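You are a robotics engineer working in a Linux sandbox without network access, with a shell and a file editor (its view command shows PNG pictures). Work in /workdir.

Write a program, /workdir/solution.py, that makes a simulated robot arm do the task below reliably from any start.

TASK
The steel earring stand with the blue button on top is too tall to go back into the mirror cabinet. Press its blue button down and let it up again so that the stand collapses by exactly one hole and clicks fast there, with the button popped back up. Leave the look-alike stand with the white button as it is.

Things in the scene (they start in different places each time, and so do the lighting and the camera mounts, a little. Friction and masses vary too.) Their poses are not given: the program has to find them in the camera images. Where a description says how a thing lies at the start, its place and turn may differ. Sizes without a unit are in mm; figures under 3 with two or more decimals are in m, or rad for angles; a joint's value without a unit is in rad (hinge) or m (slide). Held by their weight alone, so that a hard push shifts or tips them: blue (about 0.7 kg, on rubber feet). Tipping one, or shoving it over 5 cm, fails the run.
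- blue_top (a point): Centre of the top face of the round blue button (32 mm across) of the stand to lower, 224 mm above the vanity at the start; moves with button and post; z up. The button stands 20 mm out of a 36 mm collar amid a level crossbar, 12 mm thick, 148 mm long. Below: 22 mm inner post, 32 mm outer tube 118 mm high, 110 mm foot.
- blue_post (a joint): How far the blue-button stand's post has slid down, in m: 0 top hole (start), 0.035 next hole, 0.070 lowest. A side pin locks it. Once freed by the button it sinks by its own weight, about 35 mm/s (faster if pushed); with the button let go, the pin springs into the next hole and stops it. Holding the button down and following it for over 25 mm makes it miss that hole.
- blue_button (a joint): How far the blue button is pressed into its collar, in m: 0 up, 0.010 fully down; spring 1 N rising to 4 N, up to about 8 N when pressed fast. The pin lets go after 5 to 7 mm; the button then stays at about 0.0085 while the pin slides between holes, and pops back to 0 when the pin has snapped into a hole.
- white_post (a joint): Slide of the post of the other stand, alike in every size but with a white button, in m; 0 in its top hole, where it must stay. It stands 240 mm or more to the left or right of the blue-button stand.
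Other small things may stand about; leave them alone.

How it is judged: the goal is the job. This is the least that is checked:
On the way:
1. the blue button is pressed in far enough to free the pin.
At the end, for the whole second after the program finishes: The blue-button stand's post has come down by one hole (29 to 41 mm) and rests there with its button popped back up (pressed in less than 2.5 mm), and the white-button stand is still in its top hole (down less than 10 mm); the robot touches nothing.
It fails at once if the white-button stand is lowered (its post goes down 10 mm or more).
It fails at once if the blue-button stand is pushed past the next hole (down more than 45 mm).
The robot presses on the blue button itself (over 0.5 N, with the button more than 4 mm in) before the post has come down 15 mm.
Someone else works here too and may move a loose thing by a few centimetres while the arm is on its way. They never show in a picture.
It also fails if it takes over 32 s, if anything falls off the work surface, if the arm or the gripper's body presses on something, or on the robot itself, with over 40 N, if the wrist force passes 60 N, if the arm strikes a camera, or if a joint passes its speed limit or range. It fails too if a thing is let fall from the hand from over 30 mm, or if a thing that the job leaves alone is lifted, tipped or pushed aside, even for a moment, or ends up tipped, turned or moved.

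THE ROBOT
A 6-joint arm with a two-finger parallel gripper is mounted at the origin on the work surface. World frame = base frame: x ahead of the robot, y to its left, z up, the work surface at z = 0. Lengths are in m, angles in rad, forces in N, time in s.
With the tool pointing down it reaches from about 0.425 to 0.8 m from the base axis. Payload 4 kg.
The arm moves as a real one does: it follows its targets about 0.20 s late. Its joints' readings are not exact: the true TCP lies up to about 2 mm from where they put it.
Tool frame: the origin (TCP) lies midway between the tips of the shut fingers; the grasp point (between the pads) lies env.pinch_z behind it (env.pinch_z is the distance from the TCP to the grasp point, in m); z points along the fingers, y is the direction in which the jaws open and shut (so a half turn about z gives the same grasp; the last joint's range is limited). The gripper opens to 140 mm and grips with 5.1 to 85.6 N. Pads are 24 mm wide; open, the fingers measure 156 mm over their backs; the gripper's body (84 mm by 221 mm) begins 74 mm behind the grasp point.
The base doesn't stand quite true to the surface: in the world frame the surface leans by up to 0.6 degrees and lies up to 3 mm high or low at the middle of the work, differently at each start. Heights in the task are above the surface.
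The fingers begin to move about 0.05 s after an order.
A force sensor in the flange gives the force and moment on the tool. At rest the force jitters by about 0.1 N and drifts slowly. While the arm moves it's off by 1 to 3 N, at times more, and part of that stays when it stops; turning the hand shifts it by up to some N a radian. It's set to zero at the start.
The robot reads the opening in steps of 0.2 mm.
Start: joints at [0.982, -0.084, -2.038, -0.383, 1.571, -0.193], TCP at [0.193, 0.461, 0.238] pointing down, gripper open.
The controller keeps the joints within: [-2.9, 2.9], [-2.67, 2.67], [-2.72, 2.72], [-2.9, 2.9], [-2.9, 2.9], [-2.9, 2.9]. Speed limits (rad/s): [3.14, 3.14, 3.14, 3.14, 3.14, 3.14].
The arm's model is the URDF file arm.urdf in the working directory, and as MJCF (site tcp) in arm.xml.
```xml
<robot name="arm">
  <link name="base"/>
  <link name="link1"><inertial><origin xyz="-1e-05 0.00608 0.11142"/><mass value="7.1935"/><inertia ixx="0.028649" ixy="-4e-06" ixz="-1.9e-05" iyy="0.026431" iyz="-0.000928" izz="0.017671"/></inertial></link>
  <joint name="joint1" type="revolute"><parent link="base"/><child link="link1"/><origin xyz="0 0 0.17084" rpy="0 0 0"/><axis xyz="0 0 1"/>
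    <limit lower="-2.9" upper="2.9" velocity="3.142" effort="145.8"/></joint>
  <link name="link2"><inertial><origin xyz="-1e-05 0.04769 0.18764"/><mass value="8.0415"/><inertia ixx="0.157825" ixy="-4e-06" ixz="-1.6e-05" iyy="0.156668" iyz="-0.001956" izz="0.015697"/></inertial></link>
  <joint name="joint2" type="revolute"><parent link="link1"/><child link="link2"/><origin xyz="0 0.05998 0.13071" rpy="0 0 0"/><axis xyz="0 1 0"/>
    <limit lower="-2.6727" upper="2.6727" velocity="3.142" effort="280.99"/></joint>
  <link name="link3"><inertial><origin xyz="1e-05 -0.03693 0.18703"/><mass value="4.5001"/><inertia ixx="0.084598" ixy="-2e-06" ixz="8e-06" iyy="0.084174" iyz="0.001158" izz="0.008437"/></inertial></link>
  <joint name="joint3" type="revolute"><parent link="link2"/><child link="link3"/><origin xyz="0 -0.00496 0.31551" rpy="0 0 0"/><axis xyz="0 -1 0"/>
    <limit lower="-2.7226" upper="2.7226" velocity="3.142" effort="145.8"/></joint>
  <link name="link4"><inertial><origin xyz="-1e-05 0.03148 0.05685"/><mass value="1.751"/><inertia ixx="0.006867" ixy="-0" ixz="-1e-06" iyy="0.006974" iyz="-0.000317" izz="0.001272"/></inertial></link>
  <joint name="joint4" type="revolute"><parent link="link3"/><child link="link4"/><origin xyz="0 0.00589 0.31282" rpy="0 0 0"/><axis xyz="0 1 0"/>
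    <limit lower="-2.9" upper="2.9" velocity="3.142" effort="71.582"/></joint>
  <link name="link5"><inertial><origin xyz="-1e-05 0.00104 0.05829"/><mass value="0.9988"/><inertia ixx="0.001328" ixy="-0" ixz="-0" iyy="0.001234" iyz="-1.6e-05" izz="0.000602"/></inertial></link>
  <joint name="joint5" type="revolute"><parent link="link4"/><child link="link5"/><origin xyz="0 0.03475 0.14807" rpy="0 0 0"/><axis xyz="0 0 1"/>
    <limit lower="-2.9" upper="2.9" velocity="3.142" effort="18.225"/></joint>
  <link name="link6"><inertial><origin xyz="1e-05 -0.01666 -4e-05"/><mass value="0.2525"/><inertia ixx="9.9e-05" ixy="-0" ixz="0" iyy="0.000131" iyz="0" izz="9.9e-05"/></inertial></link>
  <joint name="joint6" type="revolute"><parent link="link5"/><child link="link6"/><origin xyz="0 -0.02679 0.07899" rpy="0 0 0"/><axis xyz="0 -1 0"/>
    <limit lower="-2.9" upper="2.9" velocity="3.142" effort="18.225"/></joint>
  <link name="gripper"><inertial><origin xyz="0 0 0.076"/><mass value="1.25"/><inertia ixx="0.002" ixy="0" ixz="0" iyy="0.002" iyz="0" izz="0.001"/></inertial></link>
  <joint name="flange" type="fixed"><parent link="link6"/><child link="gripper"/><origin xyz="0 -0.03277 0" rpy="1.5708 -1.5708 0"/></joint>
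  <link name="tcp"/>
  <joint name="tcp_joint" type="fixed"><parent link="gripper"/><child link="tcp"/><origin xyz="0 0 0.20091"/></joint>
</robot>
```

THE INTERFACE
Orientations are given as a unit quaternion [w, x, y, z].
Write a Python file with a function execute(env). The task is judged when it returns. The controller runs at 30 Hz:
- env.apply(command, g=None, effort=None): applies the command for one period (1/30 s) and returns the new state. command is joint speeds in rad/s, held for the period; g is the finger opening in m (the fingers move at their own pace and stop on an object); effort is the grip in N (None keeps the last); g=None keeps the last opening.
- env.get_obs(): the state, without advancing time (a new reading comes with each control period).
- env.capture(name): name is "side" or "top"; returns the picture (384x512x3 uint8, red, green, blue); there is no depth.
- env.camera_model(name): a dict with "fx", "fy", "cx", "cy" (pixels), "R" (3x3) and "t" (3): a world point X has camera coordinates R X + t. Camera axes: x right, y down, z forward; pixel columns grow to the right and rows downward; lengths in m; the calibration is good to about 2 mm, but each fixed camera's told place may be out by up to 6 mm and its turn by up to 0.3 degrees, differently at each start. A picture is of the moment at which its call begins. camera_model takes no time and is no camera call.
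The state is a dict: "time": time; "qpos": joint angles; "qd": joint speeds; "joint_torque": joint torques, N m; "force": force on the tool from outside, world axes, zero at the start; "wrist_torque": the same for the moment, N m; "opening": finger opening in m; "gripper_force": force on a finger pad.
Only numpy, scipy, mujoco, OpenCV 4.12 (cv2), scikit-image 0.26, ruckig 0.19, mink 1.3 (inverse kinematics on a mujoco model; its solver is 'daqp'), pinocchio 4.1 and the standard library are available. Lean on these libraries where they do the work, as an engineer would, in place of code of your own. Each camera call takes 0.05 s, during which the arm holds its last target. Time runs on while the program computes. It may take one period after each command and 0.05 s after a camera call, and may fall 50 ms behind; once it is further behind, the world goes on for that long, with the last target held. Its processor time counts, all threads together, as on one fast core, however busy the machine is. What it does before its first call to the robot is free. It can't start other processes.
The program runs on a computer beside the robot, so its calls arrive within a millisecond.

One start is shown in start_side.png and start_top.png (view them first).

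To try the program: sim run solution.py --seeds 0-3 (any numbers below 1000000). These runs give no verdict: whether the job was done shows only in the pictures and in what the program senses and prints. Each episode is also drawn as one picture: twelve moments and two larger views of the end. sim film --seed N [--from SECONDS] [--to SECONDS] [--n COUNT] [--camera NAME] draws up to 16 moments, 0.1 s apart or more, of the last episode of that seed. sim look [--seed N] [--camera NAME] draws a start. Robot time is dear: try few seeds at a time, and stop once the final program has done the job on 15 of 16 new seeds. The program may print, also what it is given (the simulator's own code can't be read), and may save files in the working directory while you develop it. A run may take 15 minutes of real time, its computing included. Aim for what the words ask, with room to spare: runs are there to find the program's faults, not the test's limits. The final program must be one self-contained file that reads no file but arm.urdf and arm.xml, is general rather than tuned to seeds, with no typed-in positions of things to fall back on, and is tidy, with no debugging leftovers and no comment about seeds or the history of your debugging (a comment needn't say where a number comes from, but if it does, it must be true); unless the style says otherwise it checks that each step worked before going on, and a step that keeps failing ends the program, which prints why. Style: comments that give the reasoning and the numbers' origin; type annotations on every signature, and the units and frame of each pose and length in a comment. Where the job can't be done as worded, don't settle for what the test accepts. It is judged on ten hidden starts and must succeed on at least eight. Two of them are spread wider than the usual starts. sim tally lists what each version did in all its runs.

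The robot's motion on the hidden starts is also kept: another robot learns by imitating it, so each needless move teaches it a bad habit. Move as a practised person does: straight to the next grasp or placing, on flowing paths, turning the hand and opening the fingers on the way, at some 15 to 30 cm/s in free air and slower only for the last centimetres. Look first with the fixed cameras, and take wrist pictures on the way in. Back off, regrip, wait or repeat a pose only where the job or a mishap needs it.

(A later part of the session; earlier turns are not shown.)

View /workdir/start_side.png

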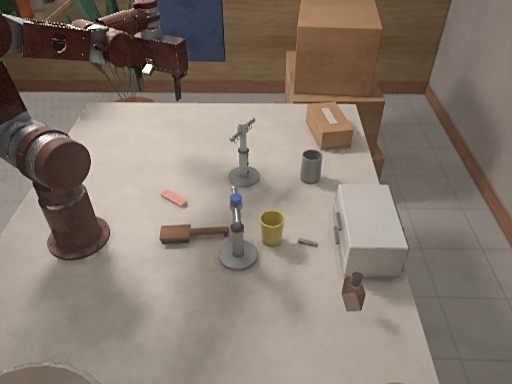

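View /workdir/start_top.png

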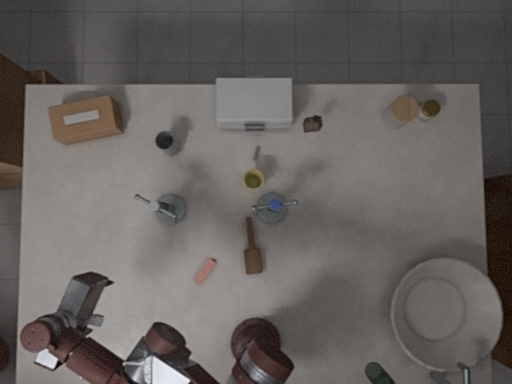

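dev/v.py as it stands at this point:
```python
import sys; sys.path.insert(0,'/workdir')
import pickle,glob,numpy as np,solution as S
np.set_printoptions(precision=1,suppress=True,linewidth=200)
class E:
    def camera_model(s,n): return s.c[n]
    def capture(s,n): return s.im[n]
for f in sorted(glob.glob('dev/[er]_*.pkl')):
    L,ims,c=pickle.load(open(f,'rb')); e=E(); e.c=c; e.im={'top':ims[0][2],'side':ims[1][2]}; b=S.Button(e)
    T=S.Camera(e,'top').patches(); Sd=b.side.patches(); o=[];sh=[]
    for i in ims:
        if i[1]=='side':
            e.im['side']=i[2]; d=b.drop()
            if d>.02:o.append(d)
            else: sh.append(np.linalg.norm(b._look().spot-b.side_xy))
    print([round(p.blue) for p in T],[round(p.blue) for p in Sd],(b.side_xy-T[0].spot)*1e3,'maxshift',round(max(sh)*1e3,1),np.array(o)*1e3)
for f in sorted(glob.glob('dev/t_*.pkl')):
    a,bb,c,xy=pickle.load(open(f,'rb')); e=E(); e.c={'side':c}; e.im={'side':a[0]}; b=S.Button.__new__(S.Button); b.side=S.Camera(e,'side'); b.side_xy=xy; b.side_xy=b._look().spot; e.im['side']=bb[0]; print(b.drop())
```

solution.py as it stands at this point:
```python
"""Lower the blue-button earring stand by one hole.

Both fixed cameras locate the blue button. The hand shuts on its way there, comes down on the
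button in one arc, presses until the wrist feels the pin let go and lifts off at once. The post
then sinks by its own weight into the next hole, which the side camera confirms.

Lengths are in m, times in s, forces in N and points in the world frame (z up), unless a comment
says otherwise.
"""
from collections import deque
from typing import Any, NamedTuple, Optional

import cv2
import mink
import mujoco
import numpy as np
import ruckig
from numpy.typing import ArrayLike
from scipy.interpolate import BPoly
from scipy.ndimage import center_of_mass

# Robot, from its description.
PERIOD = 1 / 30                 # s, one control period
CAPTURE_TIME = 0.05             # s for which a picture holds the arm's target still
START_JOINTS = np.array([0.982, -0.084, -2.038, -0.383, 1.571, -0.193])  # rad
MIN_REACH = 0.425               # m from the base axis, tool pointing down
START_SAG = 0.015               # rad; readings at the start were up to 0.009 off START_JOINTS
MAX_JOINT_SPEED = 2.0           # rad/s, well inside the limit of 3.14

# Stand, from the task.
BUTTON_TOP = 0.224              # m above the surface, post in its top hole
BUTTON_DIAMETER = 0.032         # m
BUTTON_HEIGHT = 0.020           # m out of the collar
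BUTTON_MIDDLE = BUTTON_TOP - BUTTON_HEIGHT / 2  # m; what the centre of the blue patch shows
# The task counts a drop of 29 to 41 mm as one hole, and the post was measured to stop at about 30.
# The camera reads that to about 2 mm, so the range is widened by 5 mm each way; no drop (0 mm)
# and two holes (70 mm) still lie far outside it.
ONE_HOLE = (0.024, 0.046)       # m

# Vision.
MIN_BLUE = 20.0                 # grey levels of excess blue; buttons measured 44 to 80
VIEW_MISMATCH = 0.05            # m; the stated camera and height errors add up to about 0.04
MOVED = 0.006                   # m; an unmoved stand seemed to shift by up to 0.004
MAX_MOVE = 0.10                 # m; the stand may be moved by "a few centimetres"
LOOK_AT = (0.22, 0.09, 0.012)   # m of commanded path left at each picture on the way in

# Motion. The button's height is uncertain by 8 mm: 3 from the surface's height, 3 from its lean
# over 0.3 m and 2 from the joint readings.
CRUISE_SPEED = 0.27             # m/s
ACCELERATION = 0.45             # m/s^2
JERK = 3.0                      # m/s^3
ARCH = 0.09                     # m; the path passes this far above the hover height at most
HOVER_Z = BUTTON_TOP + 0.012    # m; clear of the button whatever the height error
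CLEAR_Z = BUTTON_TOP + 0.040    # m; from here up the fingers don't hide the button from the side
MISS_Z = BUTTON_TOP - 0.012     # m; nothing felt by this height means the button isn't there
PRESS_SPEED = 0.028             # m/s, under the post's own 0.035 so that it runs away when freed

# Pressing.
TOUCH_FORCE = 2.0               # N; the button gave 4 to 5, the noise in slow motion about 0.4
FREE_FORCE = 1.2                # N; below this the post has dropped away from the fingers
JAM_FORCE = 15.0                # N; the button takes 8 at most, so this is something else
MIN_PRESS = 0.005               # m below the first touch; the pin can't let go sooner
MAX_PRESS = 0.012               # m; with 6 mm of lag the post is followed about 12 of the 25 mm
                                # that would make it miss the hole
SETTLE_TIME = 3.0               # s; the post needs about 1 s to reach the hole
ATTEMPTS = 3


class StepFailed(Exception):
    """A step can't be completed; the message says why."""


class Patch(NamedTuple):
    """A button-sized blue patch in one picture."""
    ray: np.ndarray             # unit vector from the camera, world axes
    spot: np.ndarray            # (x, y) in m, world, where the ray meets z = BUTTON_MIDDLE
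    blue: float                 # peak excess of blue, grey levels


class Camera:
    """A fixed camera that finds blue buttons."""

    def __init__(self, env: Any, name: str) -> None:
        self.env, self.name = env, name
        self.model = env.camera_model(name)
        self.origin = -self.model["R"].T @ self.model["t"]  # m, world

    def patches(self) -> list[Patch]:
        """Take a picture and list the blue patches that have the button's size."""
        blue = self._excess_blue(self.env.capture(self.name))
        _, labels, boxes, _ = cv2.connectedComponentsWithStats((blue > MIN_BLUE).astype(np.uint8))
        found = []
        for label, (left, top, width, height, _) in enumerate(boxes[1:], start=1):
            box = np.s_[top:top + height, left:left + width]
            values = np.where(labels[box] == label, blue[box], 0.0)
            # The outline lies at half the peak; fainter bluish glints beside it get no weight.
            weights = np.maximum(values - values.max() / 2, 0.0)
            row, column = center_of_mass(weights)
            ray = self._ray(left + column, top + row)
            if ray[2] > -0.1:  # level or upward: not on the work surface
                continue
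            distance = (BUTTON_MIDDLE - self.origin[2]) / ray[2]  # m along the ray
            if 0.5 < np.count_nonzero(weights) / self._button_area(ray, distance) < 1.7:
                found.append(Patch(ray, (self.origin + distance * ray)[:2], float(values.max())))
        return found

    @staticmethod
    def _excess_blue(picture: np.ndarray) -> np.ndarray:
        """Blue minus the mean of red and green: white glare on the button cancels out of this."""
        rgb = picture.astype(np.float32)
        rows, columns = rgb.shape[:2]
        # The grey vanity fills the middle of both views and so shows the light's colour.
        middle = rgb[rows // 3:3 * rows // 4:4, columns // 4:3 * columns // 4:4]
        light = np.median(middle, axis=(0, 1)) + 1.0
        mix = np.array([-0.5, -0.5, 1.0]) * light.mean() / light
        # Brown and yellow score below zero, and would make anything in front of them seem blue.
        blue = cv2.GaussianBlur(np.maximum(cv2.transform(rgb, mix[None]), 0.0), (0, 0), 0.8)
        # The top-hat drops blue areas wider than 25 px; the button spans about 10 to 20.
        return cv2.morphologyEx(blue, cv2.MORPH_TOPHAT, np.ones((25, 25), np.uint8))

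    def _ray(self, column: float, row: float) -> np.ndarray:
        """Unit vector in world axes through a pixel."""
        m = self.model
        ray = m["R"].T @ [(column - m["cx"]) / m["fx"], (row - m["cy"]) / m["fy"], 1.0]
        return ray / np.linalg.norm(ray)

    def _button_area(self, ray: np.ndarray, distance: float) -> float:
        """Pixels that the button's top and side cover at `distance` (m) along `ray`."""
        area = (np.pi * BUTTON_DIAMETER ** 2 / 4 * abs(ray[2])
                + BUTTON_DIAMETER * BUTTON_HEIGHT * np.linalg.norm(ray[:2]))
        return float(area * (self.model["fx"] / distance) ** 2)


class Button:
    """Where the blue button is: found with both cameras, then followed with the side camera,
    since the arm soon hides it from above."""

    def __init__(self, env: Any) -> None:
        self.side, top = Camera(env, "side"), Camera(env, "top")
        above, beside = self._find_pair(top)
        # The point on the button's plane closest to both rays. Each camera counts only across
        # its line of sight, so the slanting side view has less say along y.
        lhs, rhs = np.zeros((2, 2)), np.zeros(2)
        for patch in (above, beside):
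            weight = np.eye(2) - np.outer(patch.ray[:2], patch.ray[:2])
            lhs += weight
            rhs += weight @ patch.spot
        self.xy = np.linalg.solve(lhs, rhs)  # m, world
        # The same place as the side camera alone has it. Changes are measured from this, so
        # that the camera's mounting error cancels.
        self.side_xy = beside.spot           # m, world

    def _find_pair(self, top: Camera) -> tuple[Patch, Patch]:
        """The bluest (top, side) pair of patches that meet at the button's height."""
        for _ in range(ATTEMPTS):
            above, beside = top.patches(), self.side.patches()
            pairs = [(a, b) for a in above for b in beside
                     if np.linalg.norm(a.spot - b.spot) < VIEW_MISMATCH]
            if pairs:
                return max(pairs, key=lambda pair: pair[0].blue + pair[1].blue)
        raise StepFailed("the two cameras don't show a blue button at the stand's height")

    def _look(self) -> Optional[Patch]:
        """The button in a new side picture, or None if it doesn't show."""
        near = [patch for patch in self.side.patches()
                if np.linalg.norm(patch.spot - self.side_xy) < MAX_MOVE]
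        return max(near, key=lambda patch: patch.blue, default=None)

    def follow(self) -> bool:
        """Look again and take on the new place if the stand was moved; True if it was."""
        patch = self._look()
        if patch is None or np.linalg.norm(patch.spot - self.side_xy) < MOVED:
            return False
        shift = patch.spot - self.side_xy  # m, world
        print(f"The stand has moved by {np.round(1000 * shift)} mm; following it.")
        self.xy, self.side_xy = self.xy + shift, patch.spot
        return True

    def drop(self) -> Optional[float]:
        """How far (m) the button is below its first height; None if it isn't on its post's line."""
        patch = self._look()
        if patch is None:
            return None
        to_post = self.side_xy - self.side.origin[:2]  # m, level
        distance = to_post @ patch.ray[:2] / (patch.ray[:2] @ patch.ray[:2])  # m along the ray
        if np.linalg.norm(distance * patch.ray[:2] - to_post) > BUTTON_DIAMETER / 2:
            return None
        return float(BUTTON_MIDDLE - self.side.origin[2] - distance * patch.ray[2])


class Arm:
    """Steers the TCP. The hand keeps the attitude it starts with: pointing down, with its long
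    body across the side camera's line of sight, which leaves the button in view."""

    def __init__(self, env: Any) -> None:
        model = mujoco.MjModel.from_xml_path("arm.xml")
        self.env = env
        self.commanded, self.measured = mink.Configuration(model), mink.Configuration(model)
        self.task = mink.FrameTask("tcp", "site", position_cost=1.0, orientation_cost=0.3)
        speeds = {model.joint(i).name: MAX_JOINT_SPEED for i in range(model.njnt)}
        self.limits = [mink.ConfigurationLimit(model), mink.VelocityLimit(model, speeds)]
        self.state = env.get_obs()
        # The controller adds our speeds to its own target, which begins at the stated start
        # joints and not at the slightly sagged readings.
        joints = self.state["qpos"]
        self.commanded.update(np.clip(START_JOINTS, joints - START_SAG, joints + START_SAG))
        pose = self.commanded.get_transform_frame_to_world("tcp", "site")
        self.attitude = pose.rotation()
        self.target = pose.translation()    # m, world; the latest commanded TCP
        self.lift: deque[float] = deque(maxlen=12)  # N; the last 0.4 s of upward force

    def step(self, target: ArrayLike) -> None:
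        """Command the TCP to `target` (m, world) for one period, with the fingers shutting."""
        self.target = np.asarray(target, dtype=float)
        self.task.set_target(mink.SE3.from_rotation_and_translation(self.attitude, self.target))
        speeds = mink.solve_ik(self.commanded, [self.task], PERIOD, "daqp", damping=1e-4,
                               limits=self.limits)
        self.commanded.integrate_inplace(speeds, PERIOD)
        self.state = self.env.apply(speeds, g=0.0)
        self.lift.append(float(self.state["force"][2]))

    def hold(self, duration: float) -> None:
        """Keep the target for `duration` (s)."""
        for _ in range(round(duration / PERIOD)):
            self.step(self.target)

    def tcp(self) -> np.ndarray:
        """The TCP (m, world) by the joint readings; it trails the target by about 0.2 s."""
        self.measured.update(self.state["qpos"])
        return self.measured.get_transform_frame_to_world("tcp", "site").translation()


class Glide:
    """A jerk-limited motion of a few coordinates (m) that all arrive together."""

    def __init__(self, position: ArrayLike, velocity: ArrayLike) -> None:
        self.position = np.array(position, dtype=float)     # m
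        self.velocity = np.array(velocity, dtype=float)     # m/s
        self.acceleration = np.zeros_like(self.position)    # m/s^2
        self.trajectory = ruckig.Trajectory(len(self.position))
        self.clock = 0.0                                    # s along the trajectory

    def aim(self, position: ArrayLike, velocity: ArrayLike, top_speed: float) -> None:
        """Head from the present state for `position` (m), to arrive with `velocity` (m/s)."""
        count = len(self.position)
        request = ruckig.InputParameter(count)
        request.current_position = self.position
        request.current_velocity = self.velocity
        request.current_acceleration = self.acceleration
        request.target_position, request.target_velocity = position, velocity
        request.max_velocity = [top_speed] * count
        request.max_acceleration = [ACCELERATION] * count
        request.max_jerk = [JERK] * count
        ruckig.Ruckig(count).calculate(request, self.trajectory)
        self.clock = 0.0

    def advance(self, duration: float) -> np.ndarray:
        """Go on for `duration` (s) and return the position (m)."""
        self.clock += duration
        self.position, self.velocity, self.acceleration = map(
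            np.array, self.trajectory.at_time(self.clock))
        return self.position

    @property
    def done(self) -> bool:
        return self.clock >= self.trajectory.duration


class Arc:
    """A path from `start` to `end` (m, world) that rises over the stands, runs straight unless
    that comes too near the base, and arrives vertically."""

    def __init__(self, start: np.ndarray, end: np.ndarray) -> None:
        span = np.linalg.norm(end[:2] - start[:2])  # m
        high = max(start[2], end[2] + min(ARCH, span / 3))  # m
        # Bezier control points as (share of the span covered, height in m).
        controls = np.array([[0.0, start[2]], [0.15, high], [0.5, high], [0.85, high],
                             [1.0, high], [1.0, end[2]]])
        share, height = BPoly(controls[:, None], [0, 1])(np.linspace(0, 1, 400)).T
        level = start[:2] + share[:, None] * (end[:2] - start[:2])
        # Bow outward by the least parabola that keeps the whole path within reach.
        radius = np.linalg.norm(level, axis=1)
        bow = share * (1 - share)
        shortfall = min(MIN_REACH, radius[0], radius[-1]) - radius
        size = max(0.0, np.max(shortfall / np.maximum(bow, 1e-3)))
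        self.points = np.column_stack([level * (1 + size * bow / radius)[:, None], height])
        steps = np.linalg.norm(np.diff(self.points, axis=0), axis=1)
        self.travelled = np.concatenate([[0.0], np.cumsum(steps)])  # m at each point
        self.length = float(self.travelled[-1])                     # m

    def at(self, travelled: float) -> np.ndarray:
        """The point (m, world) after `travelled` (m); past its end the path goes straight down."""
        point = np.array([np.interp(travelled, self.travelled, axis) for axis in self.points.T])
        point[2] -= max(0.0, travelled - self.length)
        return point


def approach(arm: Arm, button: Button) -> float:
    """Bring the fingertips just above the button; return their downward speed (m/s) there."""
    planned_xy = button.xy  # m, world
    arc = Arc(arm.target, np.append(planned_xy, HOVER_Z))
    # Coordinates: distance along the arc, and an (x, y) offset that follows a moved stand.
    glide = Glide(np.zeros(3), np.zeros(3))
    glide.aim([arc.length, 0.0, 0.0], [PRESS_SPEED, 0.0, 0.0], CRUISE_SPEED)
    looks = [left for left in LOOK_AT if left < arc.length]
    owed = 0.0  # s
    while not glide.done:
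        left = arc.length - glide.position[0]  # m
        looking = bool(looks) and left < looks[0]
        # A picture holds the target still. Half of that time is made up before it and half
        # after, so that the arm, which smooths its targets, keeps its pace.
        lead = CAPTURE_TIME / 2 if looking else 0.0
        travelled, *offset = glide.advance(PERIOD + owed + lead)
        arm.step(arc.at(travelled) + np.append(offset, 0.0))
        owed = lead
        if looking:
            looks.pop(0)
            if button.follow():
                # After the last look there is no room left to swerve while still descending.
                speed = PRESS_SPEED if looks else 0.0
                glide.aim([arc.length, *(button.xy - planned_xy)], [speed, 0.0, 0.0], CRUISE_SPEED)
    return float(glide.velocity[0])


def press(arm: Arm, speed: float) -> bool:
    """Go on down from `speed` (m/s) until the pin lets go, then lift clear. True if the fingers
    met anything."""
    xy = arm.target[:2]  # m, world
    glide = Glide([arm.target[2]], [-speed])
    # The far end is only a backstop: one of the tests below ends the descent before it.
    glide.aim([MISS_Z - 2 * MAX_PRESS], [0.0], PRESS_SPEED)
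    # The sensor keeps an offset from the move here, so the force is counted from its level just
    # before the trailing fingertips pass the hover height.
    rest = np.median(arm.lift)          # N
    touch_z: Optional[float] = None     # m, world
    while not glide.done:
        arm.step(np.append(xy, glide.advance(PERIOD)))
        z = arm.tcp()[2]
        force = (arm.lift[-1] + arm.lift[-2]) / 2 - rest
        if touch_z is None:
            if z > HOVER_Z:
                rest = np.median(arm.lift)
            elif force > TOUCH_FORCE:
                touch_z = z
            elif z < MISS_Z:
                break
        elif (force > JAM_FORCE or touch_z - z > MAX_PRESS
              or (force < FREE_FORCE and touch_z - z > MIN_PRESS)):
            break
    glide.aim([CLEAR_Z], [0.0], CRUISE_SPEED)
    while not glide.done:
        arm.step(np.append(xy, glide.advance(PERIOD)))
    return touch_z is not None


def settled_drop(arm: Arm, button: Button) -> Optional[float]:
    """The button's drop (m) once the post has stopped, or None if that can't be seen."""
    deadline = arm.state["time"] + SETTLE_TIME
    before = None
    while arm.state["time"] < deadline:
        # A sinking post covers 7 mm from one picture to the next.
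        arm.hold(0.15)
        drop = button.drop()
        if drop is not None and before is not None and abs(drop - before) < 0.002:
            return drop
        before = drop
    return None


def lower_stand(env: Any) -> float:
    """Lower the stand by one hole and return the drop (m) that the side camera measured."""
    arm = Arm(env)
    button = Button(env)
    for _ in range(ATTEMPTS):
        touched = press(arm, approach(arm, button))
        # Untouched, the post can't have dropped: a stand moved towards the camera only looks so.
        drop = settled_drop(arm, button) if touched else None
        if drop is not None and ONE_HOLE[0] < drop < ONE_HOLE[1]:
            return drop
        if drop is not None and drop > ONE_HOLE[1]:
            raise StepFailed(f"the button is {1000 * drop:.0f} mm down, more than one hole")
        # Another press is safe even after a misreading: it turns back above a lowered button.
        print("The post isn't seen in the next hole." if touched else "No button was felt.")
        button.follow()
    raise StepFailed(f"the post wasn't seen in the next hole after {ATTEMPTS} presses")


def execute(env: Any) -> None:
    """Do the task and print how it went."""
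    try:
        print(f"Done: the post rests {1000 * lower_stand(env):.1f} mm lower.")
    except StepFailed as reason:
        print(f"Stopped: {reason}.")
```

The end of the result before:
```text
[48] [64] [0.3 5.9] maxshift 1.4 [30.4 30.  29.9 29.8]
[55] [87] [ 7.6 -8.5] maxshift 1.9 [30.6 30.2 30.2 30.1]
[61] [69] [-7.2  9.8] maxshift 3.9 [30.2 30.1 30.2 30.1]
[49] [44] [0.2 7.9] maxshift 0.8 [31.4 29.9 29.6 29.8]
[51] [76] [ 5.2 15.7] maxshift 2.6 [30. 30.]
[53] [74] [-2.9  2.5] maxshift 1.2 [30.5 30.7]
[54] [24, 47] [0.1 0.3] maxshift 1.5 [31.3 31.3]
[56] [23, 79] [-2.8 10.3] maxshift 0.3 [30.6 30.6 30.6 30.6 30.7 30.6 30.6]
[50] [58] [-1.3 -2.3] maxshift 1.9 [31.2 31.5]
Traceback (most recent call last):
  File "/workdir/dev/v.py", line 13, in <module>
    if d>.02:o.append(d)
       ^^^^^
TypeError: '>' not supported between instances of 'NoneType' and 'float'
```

```bash
cd /workdir; python - <<'E'
s=open('dev/v.py').read()
s=s.replace("            if d>.02","""            if d is None:
                import cv2; X=c['side']['R']@np.r_[b.side_xy,.2]+c['side']['t'];x,y=int(X[0]/X[2]*428.7+248.6),int(X[1]/X[2]*428.7+203.9)
                print('NONE',i[0],b.side.patches()); r=[]
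                for im in (ims[1][2],i[2]): r+=[im[y-25:y+55,x-25:x+25,::-1],cv2.cvtColor(np.clip(S.Camera._excess_blue(im)*4,0,255).astype(np.uint8),8)[y-25:y+55,x-25:x+25]]
                cv2.imwrite('dev/m0.png',cv2.resize(np.hstack(r),None,fx=8,fy=8)); continue
            if d>.02""")
open('dev/v.py','w').write(s)
E
python dev/v.py | tail -6
```

View /workdir/dev/m0.png

```text
[50] [58] [-1.3 -2.3] maxshift 1.9 [31.2 31.5]
NONE 2.05 [Patch(ray=array([-0.4,  0.9, -0.3]), spot=array([-0.4,  1.4]), blue=24.10468101501465), Patch(ray=array([-0.1,  0.9, -0.3]), spot=array([0.3, 1.2]), blue=20.532930374145508)]
NONE 5.0667 [Patch(ray=array([-0.3,  0.9, -0.4]), spot=array([-0.1,  0.8]), blue=24.71173858642578), Patch(ray=array([-0.2,  0.9, -0.4]), spot=array([0.3, 0.5]), blue=24.356325149536133)]
[53] [46] [-11.9   6. ] maxshift 3.0 [30.]
0.03005066969932657
0.030505715627238916
```

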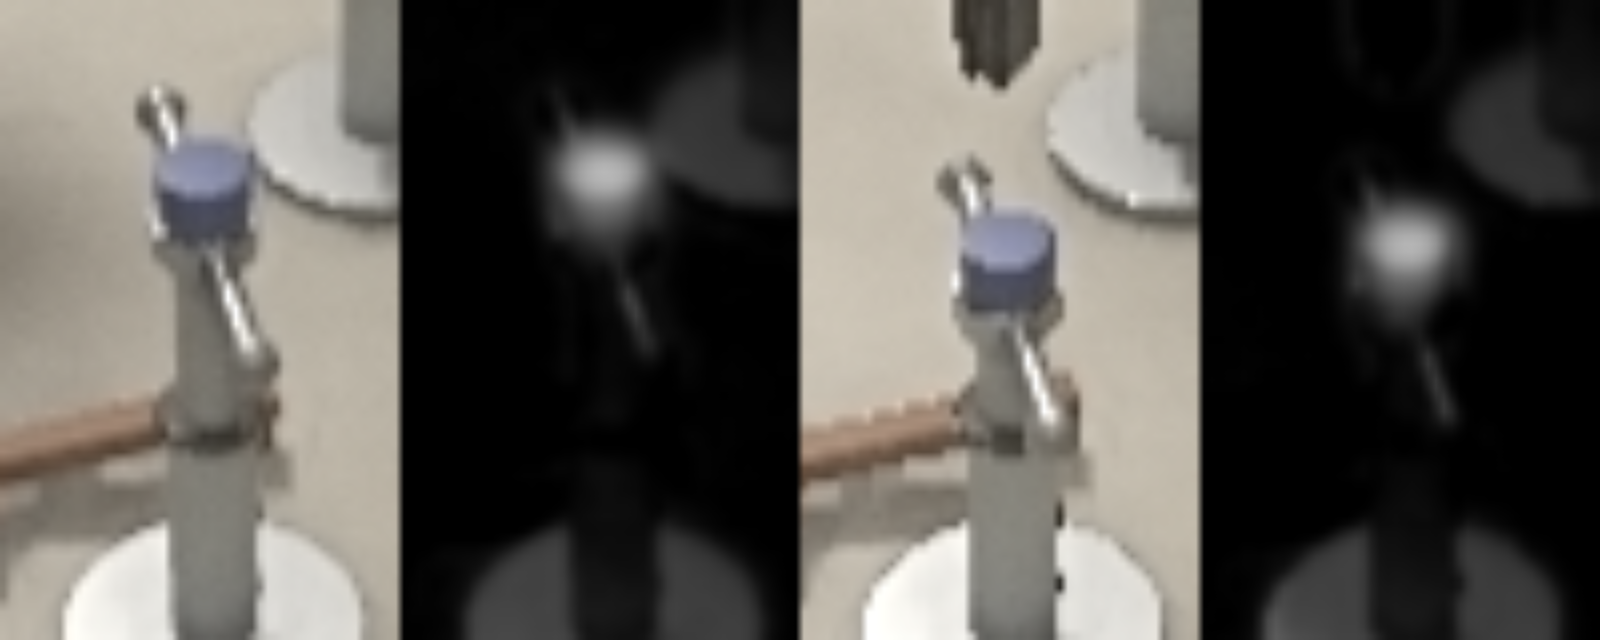

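```bash
cd /workdir; mkdir -p dev/L; for s in $(seq 200 279); do for c in side top; do f=$(sim look --seed $s --camera $c | awk '{print $2}'); mv $f dev/L/${s}_$c.png; done; done
cat > dev/w.py <<'E'
import sys; sys.path.insert(0,'/workdir')
import pickle,glob,numpy as np,cv2,solution as S
np.set_printoptions(precision=2,suppress=True,linewidth=200)
c=pickle.load(open(sorted(glob.glob('dev/g_*'))[0],'rb'))['cam']
class E:
    def camera_model(s,n): return c[n]
    def capture(s,n): return s.im
for n in('side','top'):
    R=[];T=[]
    for f in sorted(glob.glob(f'dev/L/*_{n}.png')):
        e=E(); e.im=cv2.imread(f)[...,::-1].copy(); cam=S.Camera(e,n); b=cam._excess_blue(e.im)
        k,l,st,ce=cv2.connectedComponentsWithStats((b>15).astype(np.uint8)); C=[]
        for j in range(1,k):
            v=np.where(l==j,b,0); r=cam._ray(*ce[j]); d=(.214-cam.origin[2])/r[2]; p=cam.origin+d*r
            if .3<p[0]<.9 and abs(p[1])<.5: C.append((v.max(),(v>v.max()/2).sum()/cam._button_area(r,d),*p[:2],*ce[j]))
        C.sort(reverse=True); R.append([*C[0][:4],C[1][0] if len(C)>1 else 0]); x,y=map(int,C[0][4:]); T.append(cv2.resize(e.im[y-14:y+14,x-14:x+14,::-1],None,fx=3,fy=3))
    R=np.array(R); print(n); print(np.percentile(R,[0,3,10,50,90,100],axis=0))
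    cv2.imwrite(f'dev/w_{n}.png',np.vstack([np.hstack(T[i:i+20]) for i in range(0,80,20)]))
cv2.imwrite('dev/m0.png',np.vstack([cv2.imread('dev/w_side.png'),cv2.imread('dev/w_top.png')]))
E
python dev/w.py
```

View /workdir/dev/m0.png

```text
side
[[34.36  0.47  0.34 -0.33  0.  ]
 [43.97  0.51  0.38 -0.27  0.  ]
 [51.45  0.55  0.44 -0.24  0.  ]
 [71.39  0.65  0.55  0.09  0.  ]
 [86.99  0.76  0.65  0.25 15.72]
 [97.26  0.85  0.68  0.38 22.97]]
top
[[35.38  0.72  0.36 -0.31  0.  ]
 [38.86  0.73  0.39 -0.27  0.  ]
 [42.57  0.77  0.42 -0.24  0.  ]
 [51.56  0.83  0.54  0.1   0.  ]
 [61.89  0.89  0.63  0.29  0.  ]
 [67.33  0.93  0.68  0.36  0.  ]]
```

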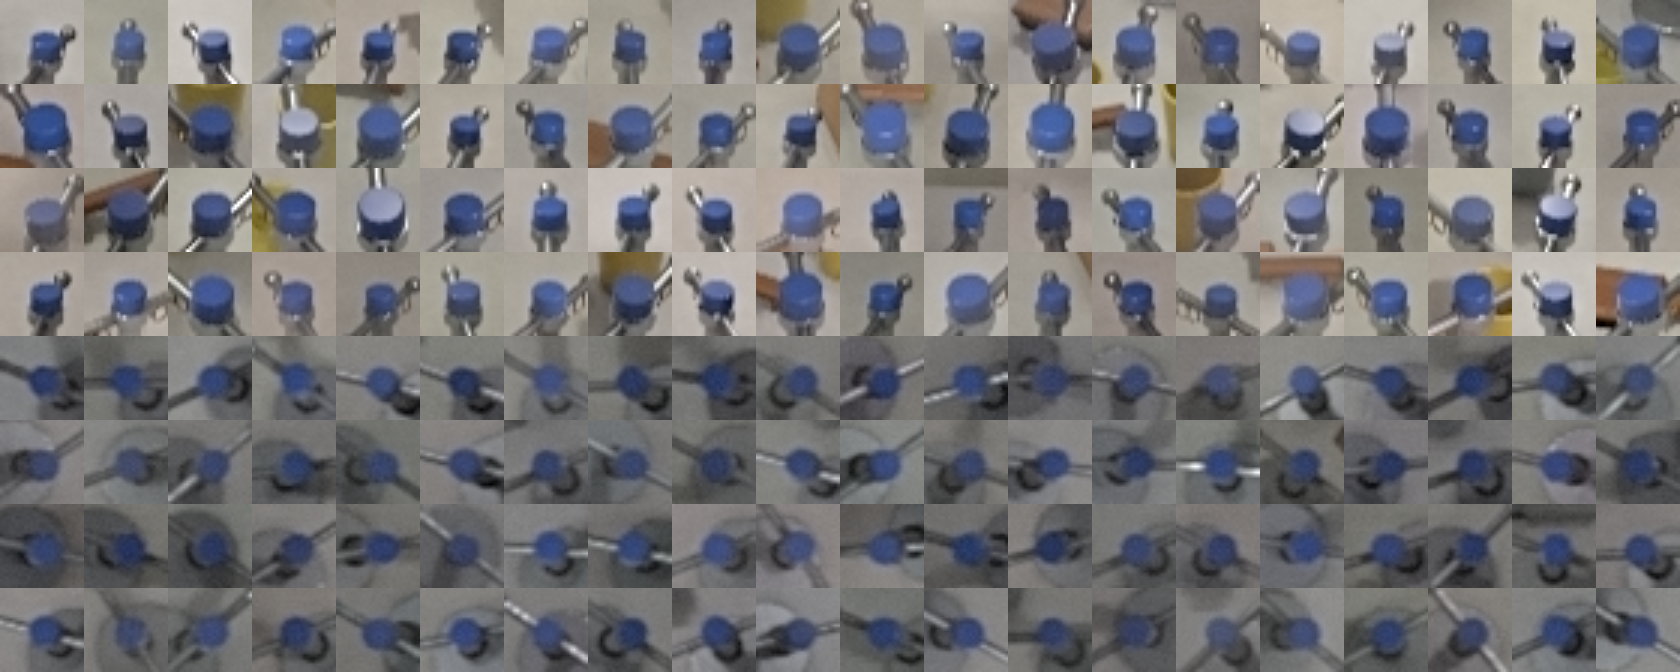

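```bash
cd /workdir; python - <<'E'
s=open('solution.py').read()
def rep(a,b):
    global s
    assert s.count(a)==1,a
    s=s.replace(a,b)
rep('''BUTTON_MIDDLE = BUTTON_TOP - BUTTON_HEIGHT / 2  # m; what the centre of the blue patch shows
# The task counts a drop of 29 to 41 mm as one hole, and the post was measured to stop at about 30.
# The camera reads that to about 2 mm, so the range is widened by 5 mm each way; no drop (0 mm)
# and two holes (70 mm) still lie far outside it.
ONE_HOLE = (0.024, 0.046)       # m
''','''# The post is 0, 35 or 70 mm down in its holes (by touch it stops at about 30 in the middle one).
# The camera's reading is good to a few mm, so it only has to tell which hole that is.
ONE_HOLE = (0.020, 0.050)       # m of drop
''')
rep('''MIN_BLUE = 20.0                 # grey levels of excess blue; buttons measured 44 to 80
''','''MIN_BLUE = 16.0                 # grey levels of excess blue; buttons measured 34 to 97
PATCH_AREA = (0.2, 1.6)         # share of the button's outline; buttons measured 0.47 to 0.93
PATCH_Z = BUTTON_TOP - 0.007    # m; the patch's centre is above the button's middle, as the top
                                # face is brighter than the side
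''')
s=s.replace('BUTTON_MIDDLE','PATCH_Z')
rep('''            if 0.5 < np.count_nonzero(weights) / self._button_area(ray, distance) < 1.7:
''','''            area = np.count_nonzero(weights) / self._button_area(ray, distance)
            if PATCH_AREA[0] < area < PATCH_AREA[1]:
''')
rep("MOVED = 0.006 ","MOVED = 0.008 ")
rep('''        self.side_xy = beside.spot           # m, world
''','''        self.side_xy = beside.spot           # m, world
        self.min_blue = beside.blue / 2      # grey levels; keeps glints from passing for it
''')
rep('''        near = [patch for patch in self.side.patches()
                if np.linalg.norm''','''        near = [patch for patch in self.side.patches() if patch.blue > self.min_blue
                and np.linalg.norm''')
rep('''print(f"Done: the post rests {1000 * lower_stand(env):.1f} mm lower.")''','''drop = lower_stand(env)  # m
        print(f"Done: the post rests in the next hole, {1000 * drop:.1f} mm lower by the camera.")''')
open('solution.py','w').write(s)
E
sed -i 's/b.side=S.Camera(e,.side.);/&b.min_blue=20;/' dev/v.py; python dev/v.py; sim run solution.py --seeds 300-307 | grep -v drawn
```

```text
[48] [64] [0.5 2.5] maxshift 1.4 [30.2 29.8 29.8 29.7]
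[55] [87] [  7.8 -12. ] maxshift 1.9 [30.4 30.1 30.  30. ]
[61, 17] [21, 69] [-6.9  5.6] maxshift 3.9 [30.1 30.  30.1 29.9]
[49] [44] [0.5 3.8] maxshift 0.8 [31.2 29.7 29.5 29.7]
[51] [76] [ 5.4 11.4] maxshift 2.6 [29.8 29.8]
[53] [74] [-2.7 -1.6] maxshift 1.2 [30.4 30.5]
[54] [21, 24, 47] [ 0.6 -3.1] maxshift 1.5 [31.1 31.2]
[56] [23, 22, 79] [-2.4  6.7] maxshift 0.3 [30.5 30.5 30.5 30.5 30.5 30.5 30.5]
[50] [58] [-0.7 -6.4] maxshift 1.9 [31.1 31.3]
[53] [18, 22, 46, 23] [-11.3   2.2] maxshift 6.1 [30.  29.9]
0.029923508048272596
0.030374496262019823
seed 300: ran (7.08 s)
  peaks (forces smoothed over 0.04 s; joint_speed as a share of its limit): {'wrist_N': 5.04, 'joint_speed': 0.22}
  printed:
    Done: the post rests in the next hole, 31.2 mm lower by the camera.
seed 301: ran (7.75 s)
  peaks (forces smoothed over 0.04 s; joint_speed as a share of its limit): {'wrist_N': 4.71, 'joint_speed': 0.21}
  printed:
    Done: the post rests in the next hole, 29.7 mm lower by the camera.
seed 302: ran (7.42 s)
  peaks (forces smoothed over 0.04 s; joint_speed as a share of its limit): {'wrist_N': 4.99, 'joint_speed': 0.2}
  printed:
    Done: the post rests in the next hole, 29.5 mm lower by the camera.
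seed 303: ran (7.38 s)
  peaks (forces smoothed over 0.04 s; joint_speed as a share of its limit): {'wrist_N': 4.86, 'joint_speed': 0.21}
  printed:
    Done: the post rests in the next hole, 29.8 mm lower by the camera.
seed 304: ran (6.42 s)
  peaks (forces smoothed over 0.04 s; joint_speed as a share of its limit): {'wrist_N': 4.75, 'joint_speed': 0.18}
  printed:
    Done: the post rests in the next hole, 30.0 mm lower by the camera.
seed 305: ran (7.28 s)
  peaks (forces smoothed over 0.04 s; joint_speed as a share of its limit): {'wrist_N': 4.84, 'joint_speed': 0.2}
  printed:
    Done: the post rests in the next hole, 29.8 mm lower by the camera.
seed 306: ran (7.32 s)
  peaks (forces smoothed over 0.04 s; joint_speed as a share of its limit): {'wrist_N': 4.8, 'joint_speed': 0.2}
  printed:
    Done: the post rests in the next hole, 31.4 mm lower by the camera.
seed 307: ran (6.68 s)
  peaks (forces smoothed over 0.04 s; joint_speed as a share of its limit): {'wrist_N': 4.94, 'joint_speed': 0.18}
  printed:
    Done: the post rests in the next hole, 29.6 mm lower by the camera.
8 run
```

```bash
cd /workdir; sed -i 's/^MOVED = 0.008 \(.*\)up to 0.004/MOVED = 0.010 \1about 0.006 at most/' solution.py; sed -n 1,185p solution.py; awk 'length>100' solution.py; sim run solution.py --seeds 400-415 | grep -v -e drawn -e printed | paste - - - | sed 's/peaks ([^)]*)//'; sim tally | tail -3; python -c "
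import cv2,numpy as np,glob
T=[]
for s in range(400,416):
    im=cv2.imread(sorted(glob.glob(f'pics/film_*_{s}.png'))[-1]); T.append(im[675+60:675+420,600+170:600+490])
cv2.imwrite('dev/m0.png',np.vstack([np.hstack((T+[T[0]*0]*2)[i:i+6]) for i in (0,6,12)]))"
```

View /workdir/dev/m0.png

```text
"""Lower the blue-button earring stand by one hole.

Both fixed cameras locate the blue button. The hand shuts on its way there, comes down on the
button in one arc, presses until the wrist feels the pin let go and lifts off at once. The post
then sinks by its own weight into the next hole, which the side camera confirms.

Lengths are in m, times in s, forces in N and points in the world frame (z up), unless a comment
says otherwise.
"""
from collections import deque
from typing import Any, NamedTuple, Optional

import cv2
import mink
import mujoco
import numpy as np
import ruckig
from numpy.typing import ArrayLike
from scipy.interpolate import BPoly
from scipy.ndimage import center_of_mass

# Robot, from its description.
PERIOD = 1 / 30                 # s, one control period
CAPTURE_TIME = 0.05             # s for which a picture holds the arm's target still
START_JOINTS = np.array([0.982, -0.084, -2.038, -0.383, 1.571, -0.193])  # rad
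MIN_REACH = 0.425               # m from the base axis, tool pointing down
START_SAG = 0.015               # rad; readings at the start were up to 0.009 off START_JOINTS
MAX_JOINT_SPEED = 2.0           # rad/s, well inside the limit of 3.14

# Stand, from the task.
BUTTON_TOP = 0.224              # m above the surface, post in its top hole
BUTTON_DIAMETER = 0.032         # m
BUTTON_HEIGHT = 0.020           # m out of the collar
# The post is 0, 35 or 70 mm down in its holes (by touch it stops at about 30 in the middle one).
# The camera's reading is good to a few mm, so it only has to tell which hole that is.
ONE_HOLE = (0.020, 0.050)       # m of drop

# Vision.
MIN_BLUE = 16.0                 # grey levels of excess blue; buttons measured 34 to 97
PATCH_AREA = (0.2, 1.6)         # share of the button's outline; buttons measured 0.47 to 0.93
PATCH_Z = BUTTON_TOP - 0.007    # m; the patch's centre is above the button's middle, as the top
                                # face is brighter than the side
VIEW_MISMATCH = 0.05            # m; the stated camera and height errors add up to about 0.04
MOVED = 0.010                   # m; an unmoved stand seemed to shift by about 0.006 at most
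MAX_MOVE = 0.10                 # m; the stand may be moved by "a few centimetres"
LOOK_AT = (0.22, 0.09, 0.012)   # m of commanded path left at each picture on the way in

# Motion. The button's height is uncertain by 8 mm: 3 from the surface's height, 3 from its lean
# over 0.3 m and 2 from the joint readings.
CRUISE_SPEED = 0.27             # m/s
ACCELERATION = 0.45             # m/s^2
JERK = 3.0                      # m/s^3
ARCH = 0.09                     # m; the path passes this far above the hover height at most
HOVER_Z = BUTTON_TOP + 0.012    # m; clear of the button whatever the height error
CLEAR_Z = BUTTON_TOP + 0.040    # m; from here up the fingers don't hide the button from the side
MISS_Z = BUTTON_TOP - 0.012     # m; nothing felt by this height means the button isn't there
PRESS_SPEED = 0.028             # m/s, under the post's own 0.035 so that it runs away when freed

# Pressing.
TOUCH_FORCE = 2.0               # N; the button gave 4 to 5, the noise in slow motion about 0.4
FREE_FORCE = 1.2                # N; below this the post has dropped away from the fingers
JAM_FORCE = 15.0                # N; the button takes 8 at most, so this is something else
MIN_PRESS = 0.005               # m below the first touch; the pin can't let go sooner
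MAX_PRESS = 0.012               # m; with 6 mm of lag the post is followed about 12 of the 25 mm
                                # that would make it miss the hole
SETTLE_TIME = 3.0               # s; the post needs about 1 s to reach the hole
ATTEMPTS = 3


class StepFailed(Exception):
    """A step can't be completed; the message says why."""


class Patch(NamedTuple):
    """A button-sized blue patch in one picture."""
    ray: np.ndarray             # unit vector from the camera, world axes
    spot: np.ndarray            # (x, y) in m, world, where the ray meets z = PATCH_Z
    blue: float                 # peak excess of blue, grey levels


class Camera:
    """A fixed camera that finds blue buttons."""

    def __init__(self, env: Any, name: str) -> None:
        self.env, self.name = env, name
        self.model = env.camera_model(name)
        self.origin = -self.model["R"].T @ self.model["t"]  # m, world

    def patches(self) -> list[Patch]:
        """Take a picture and list the blue patches that have the button's size."""
        blue = self._excess_blue(self.env.capture(self.name))
        _, labels, boxes, _ = cv2.connectedComponentsWithStats((blue > MIN_BLUE).astype(np.uint8))
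        found = []
        for label, (left, top, width, height, _) in enumerate(boxes[1:], start=1):
            box = np.s_[top:top + height, left:left + width]
            values = np.where(labels[box] == label, blue[box], 0.0)
            # The outline lies at half the peak; fainter bluish glints beside it get no weight.
            weights = np.maximum(values - values.max() / 2, 0.0)
            row, column = center_of_mass(weights)
            ray = self._ray(left + column, top + row)
            if ray[2] > -0.1:  # level or upward: not on the work surface
                continue
            distance = (PATCH_Z - self.origin[2]) / ray[2]  # m along the ray
            area = np.count_nonzero(weights) / self._button_area(ray, distance)
            if PATCH_AREA[0] < area < PATCH_AREA[1]:
                found.append(Patch(ray, (self.origin + distance * ray)[:2], float(values.max())))
        return found

    @staticmethod
    def _excess_blue(picture: np.ndarray) -> np.ndarray:
        """Blue minus the mean of red and green: white glare on the button cancels out of this."""
        rgb = picture.astype(np.float32)
        rows, columns = rgb.shape[:2]
        # The grey vanity fills the middle of both views and so shows the light's colour.
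        middle = rgb[rows // 3:3 * rows // 4:4, columns // 4:3 * columns // 4:4]
        light = np.median(middle, axis=(0, 1)) + 1.0
        mix = np.array([-0.5, -0.5, 1.0]) * light.mean() / light
        # Brown and yellow score below zero, and would make anything in front of them seem blue.
        blue = cv2.GaussianBlur(np.maximum(cv2.transform(rgb, mix[None]), 0.0), (0, 0), 0.8)
        # The top-hat drops blue areas wider than 25 px; the button spans about 10 to 20.
        return cv2.morphologyEx(blue, cv2.MORPH_TOPHAT, np.ones((25, 25), np.uint8))

    def _ray(self, column: float, row: float) -> np.ndarray:
        """Unit vector in world axes through a pixel."""
        m = self.model
        ray = m["R"].T @ [(column - m["cx"]) / m["fx"], (row - m["cy"]) / m["fy"], 1.0]
        return ray / np.linalg.norm(ray)

    def _button_area(self, ray: np.ndarray, distance: float) -> float:
        """Pixels that the button's top and side cover at `distance` (m) along `ray`."""
        area = (np.pi * BUTTON_DIAMETER ** 2 / 4 * abs(ray[2])
                + BUTTON_DIAMETER * BUTTON_HEIGHT * np.linalg.norm(ray[:2]))
        return float(area * (self.model["fx"] / distance) ** 2)


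class Button:
    """Where the blue button is: found with both cameras, then followed with the side camera,
    since the arm soon hides it from above."""

    def __init__(self, env: Any) -> None:
        self.side, top = Camera(env, "side"), Camera(env, "top")
        above, beside = self._find_pair(top)
        # The point on the button's plane closest to both rays. Each camera counts only across
        # its line of sight, so the slanting side view has less say along y.
        lhs, rhs = np.zeros((2, 2)), np.zeros(2)
        for patch in (above, beside):
            weight = np.eye(2) - np.outer(patch.ray[:2], patch.ray[:2])
            lhs += weight
            rhs += weight @ patch.spot
        self.xy = np.linalg.solve(lhs, rhs)  # m, world
        # The same place as the side camera alone has it. Changes are measured from this, so
        # that the camera's mounting error cancels.
        self.side_xy = beside.spot           # m, world
        self.min_blue = beside.blue / 2      # grey levels; keeps glints from passing for it

    def _find_pair(self, top: Camera) -> tuple[Patch, Patch]:
        """The bluest (top, side) pair of patches that meet at the button's height."""
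        for _ in range(ATTEMPTS):
            above, beside = top.patches(), self.side.patches()
            pairs = [(a, b) for a in above for b in beside
                     if np.linalg.norm(a.spot - b.spot) < VIEW_MISMATCH]
            if pairs:
                return max(pairs, key=lambda pair: pair[0].blue + pair[1].blue)
        raise StepFailed("the two cameras don't show a blue button at the stand's height")

    def _look(self) -> Optional[Patch]:
        """The button in a new side picture, or None if it doesn't show."""
        near = [patch for patch in self.side.patches() if patch.blue > self.min_blue
                and np.linalg.norm(patch.spot - self.side_xy) < MAX_MOVE]
        return max(near, key=lambda patch: patch.blue, default=None)

    def follow(self) -> bool:
        """Look again and take on the new place if the stand was moved; True if it was."""
        patch = self._look()
        if patch is None or np.linalg.norm(patch.spot - self.side_xy) < MOVED:
            return False
        shift = patch.spot - self.side_xy  # m, world
        print(f"The stand has moved by {np.round(1000 * shift)} mm; following it.")
        self.xy, self.side_xy = self.xy + shift, patch.spot
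        return True

    def drop(self) -> Optional[float]:
        """How far (m) the button is below its first height; None if it isn't on its post's line."""
        patch = self._look()
        if patch is None:
seed 400: ran (7.42 s)	  : {'wrist_N': 4.7, 'joint_speed': 0.2}	    Done: the post rests in the next hole, 30.4 mm lower by the camera.
seed 401: ran (6.38 s)	  : {'wrist_N': 5.02, 'joint_speed': 0.17}	    Done: the post rests in the next hole, 29.7 mm lower by the camera.
seed 402: ran (7.22 s)	  : {'wrist_N': 5.07, 'joint_speed': 0.2}	    Done: the post rests in the next hole, 30.5 mm lower by the camera.
seed 403: ran (7.32 s)	  : {'wrist_N': 4.7, 'joint_speed': 0.2}	    Done: the post rests in the next hole, 29.7 mm lower by the camera.
seed 404: ran (6.88 s)	  : {'wrist_N': 4.94, 'joint_speed': 0.18}	    Done: the post rests in the next hole, 29.5 mm lower by the camera.
seed 405: ran (7.35 s)	  : {'wrist_N': 4.75, 'joint_speed': 0.21}	    Done: the post rests in the next hole, 30.6 mm lower by the camera.
seed 406: ran (6.12 s)	  : {'wrist_N': 4.95, 'joint_speed': 0.18}	    Done: the post rests in the next hole, 31.8 mm lower by the camera.
seed 407: ran (6.22 s)	  : {'wrist_N': 4.51, 'joint_speed': 0.19}	    Done: the post rests in the next hole, 30.3 mm lower by the camera.
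seed 408: ran (6.25 s)	  : {'wrist_N': 4.94, 'joint_speed': 0.19}	    Done: the post rests in the next hole, 30.3 mm lower by the camera.
seed 409: ran (6.48 s)	  : {'wrist_N': 4.78, 'joint_speed': 0.2}	    Done: the post rests in the next hole, 30.5 mm lower by the camera.
seed 410: ran (6.05 s)	  : {'wrist_N': 4.81, 'joint_speed': 0.16}	    Done: the post rests in the next hole, 30.7 mm lower by the camera.
seed 411: ran (7.48 s)	  : {'wrist_N': 4.72, 'joint_speed': 0.2}	    Done: the post rests in the next hole, 29.7 mm lower by the camera.
seed 412: ran (6.22 s)	  : {'wrist_N': 4.83, 'joint_speed': 0.16}	    Done: the post rests in the next hole, 29.9 mm lower by the camera.
seed 413: ran (6.48 s)	  : {'wrist_N': 4.84, 'joint_speed': 0.18}	    Done: the post rests in the next hole, 29.9 mm lower by the camera.
seed 414: ran (6.45 s)	  : {'wrist_N': 4.71, 'joint_speed': 0.19}	    Done: the post rests in the next hole, 30.8 mm lower by the camera.
seed 415: ran (6.32 s)	  : {'wrist_N': 5.0, 'joint_speed': 0.18}	    Done: the post rests in the next hole, 32.8 mm lower by the camera.
16 run		
version 10, solution.py: 16 runs, on seeds 100-115; peak wrist force 5 N, highest fall 0 mm, largest shift of a thing to be left alone 0 mm
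version 11, solution.py: 8 runs, on seeds 300-307; peak wrist force 5 N, highest fall 0 mm, largest shift of a thing to be left alone 0 mm
version 12, solution.py as it stands: 16 runs, on seeds 400-415; peak wrist force 5 N, highest fall 0 mm, largest shift of a thing to be left alone 0 mm
```

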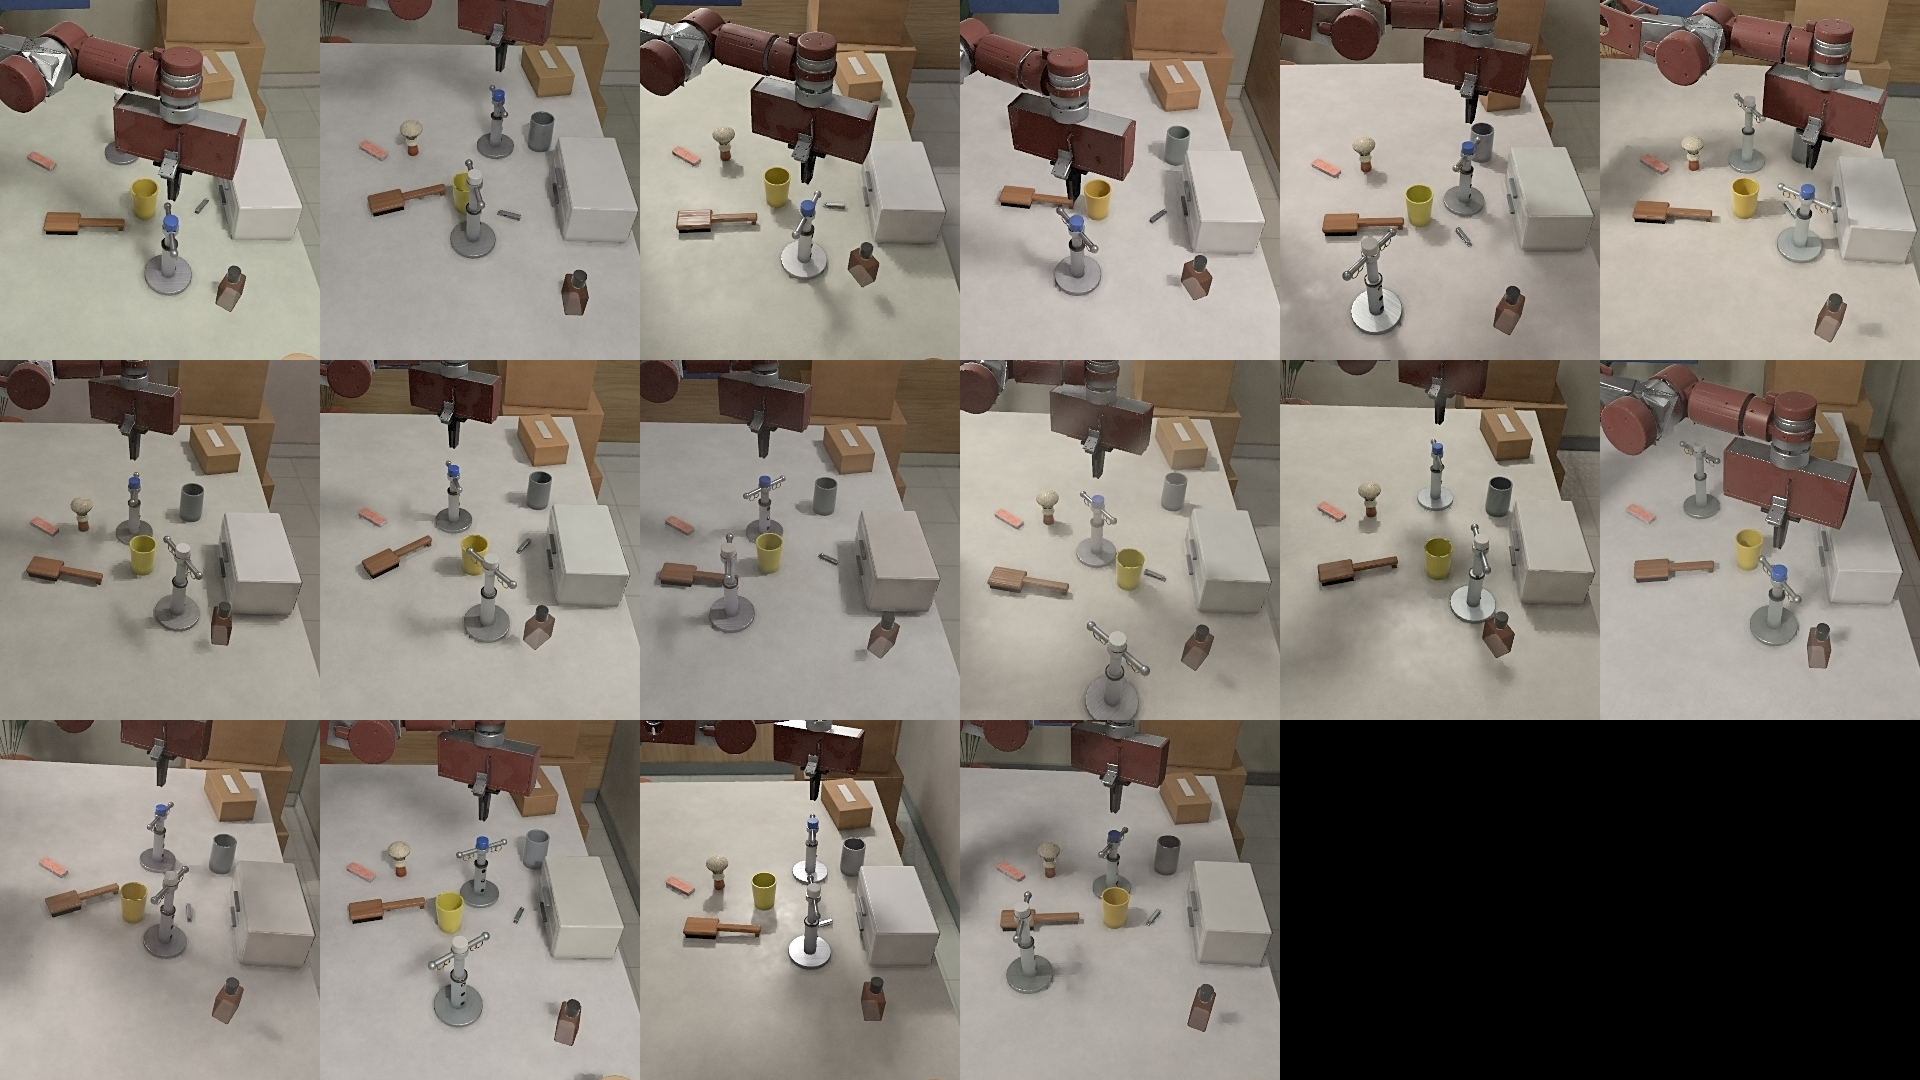

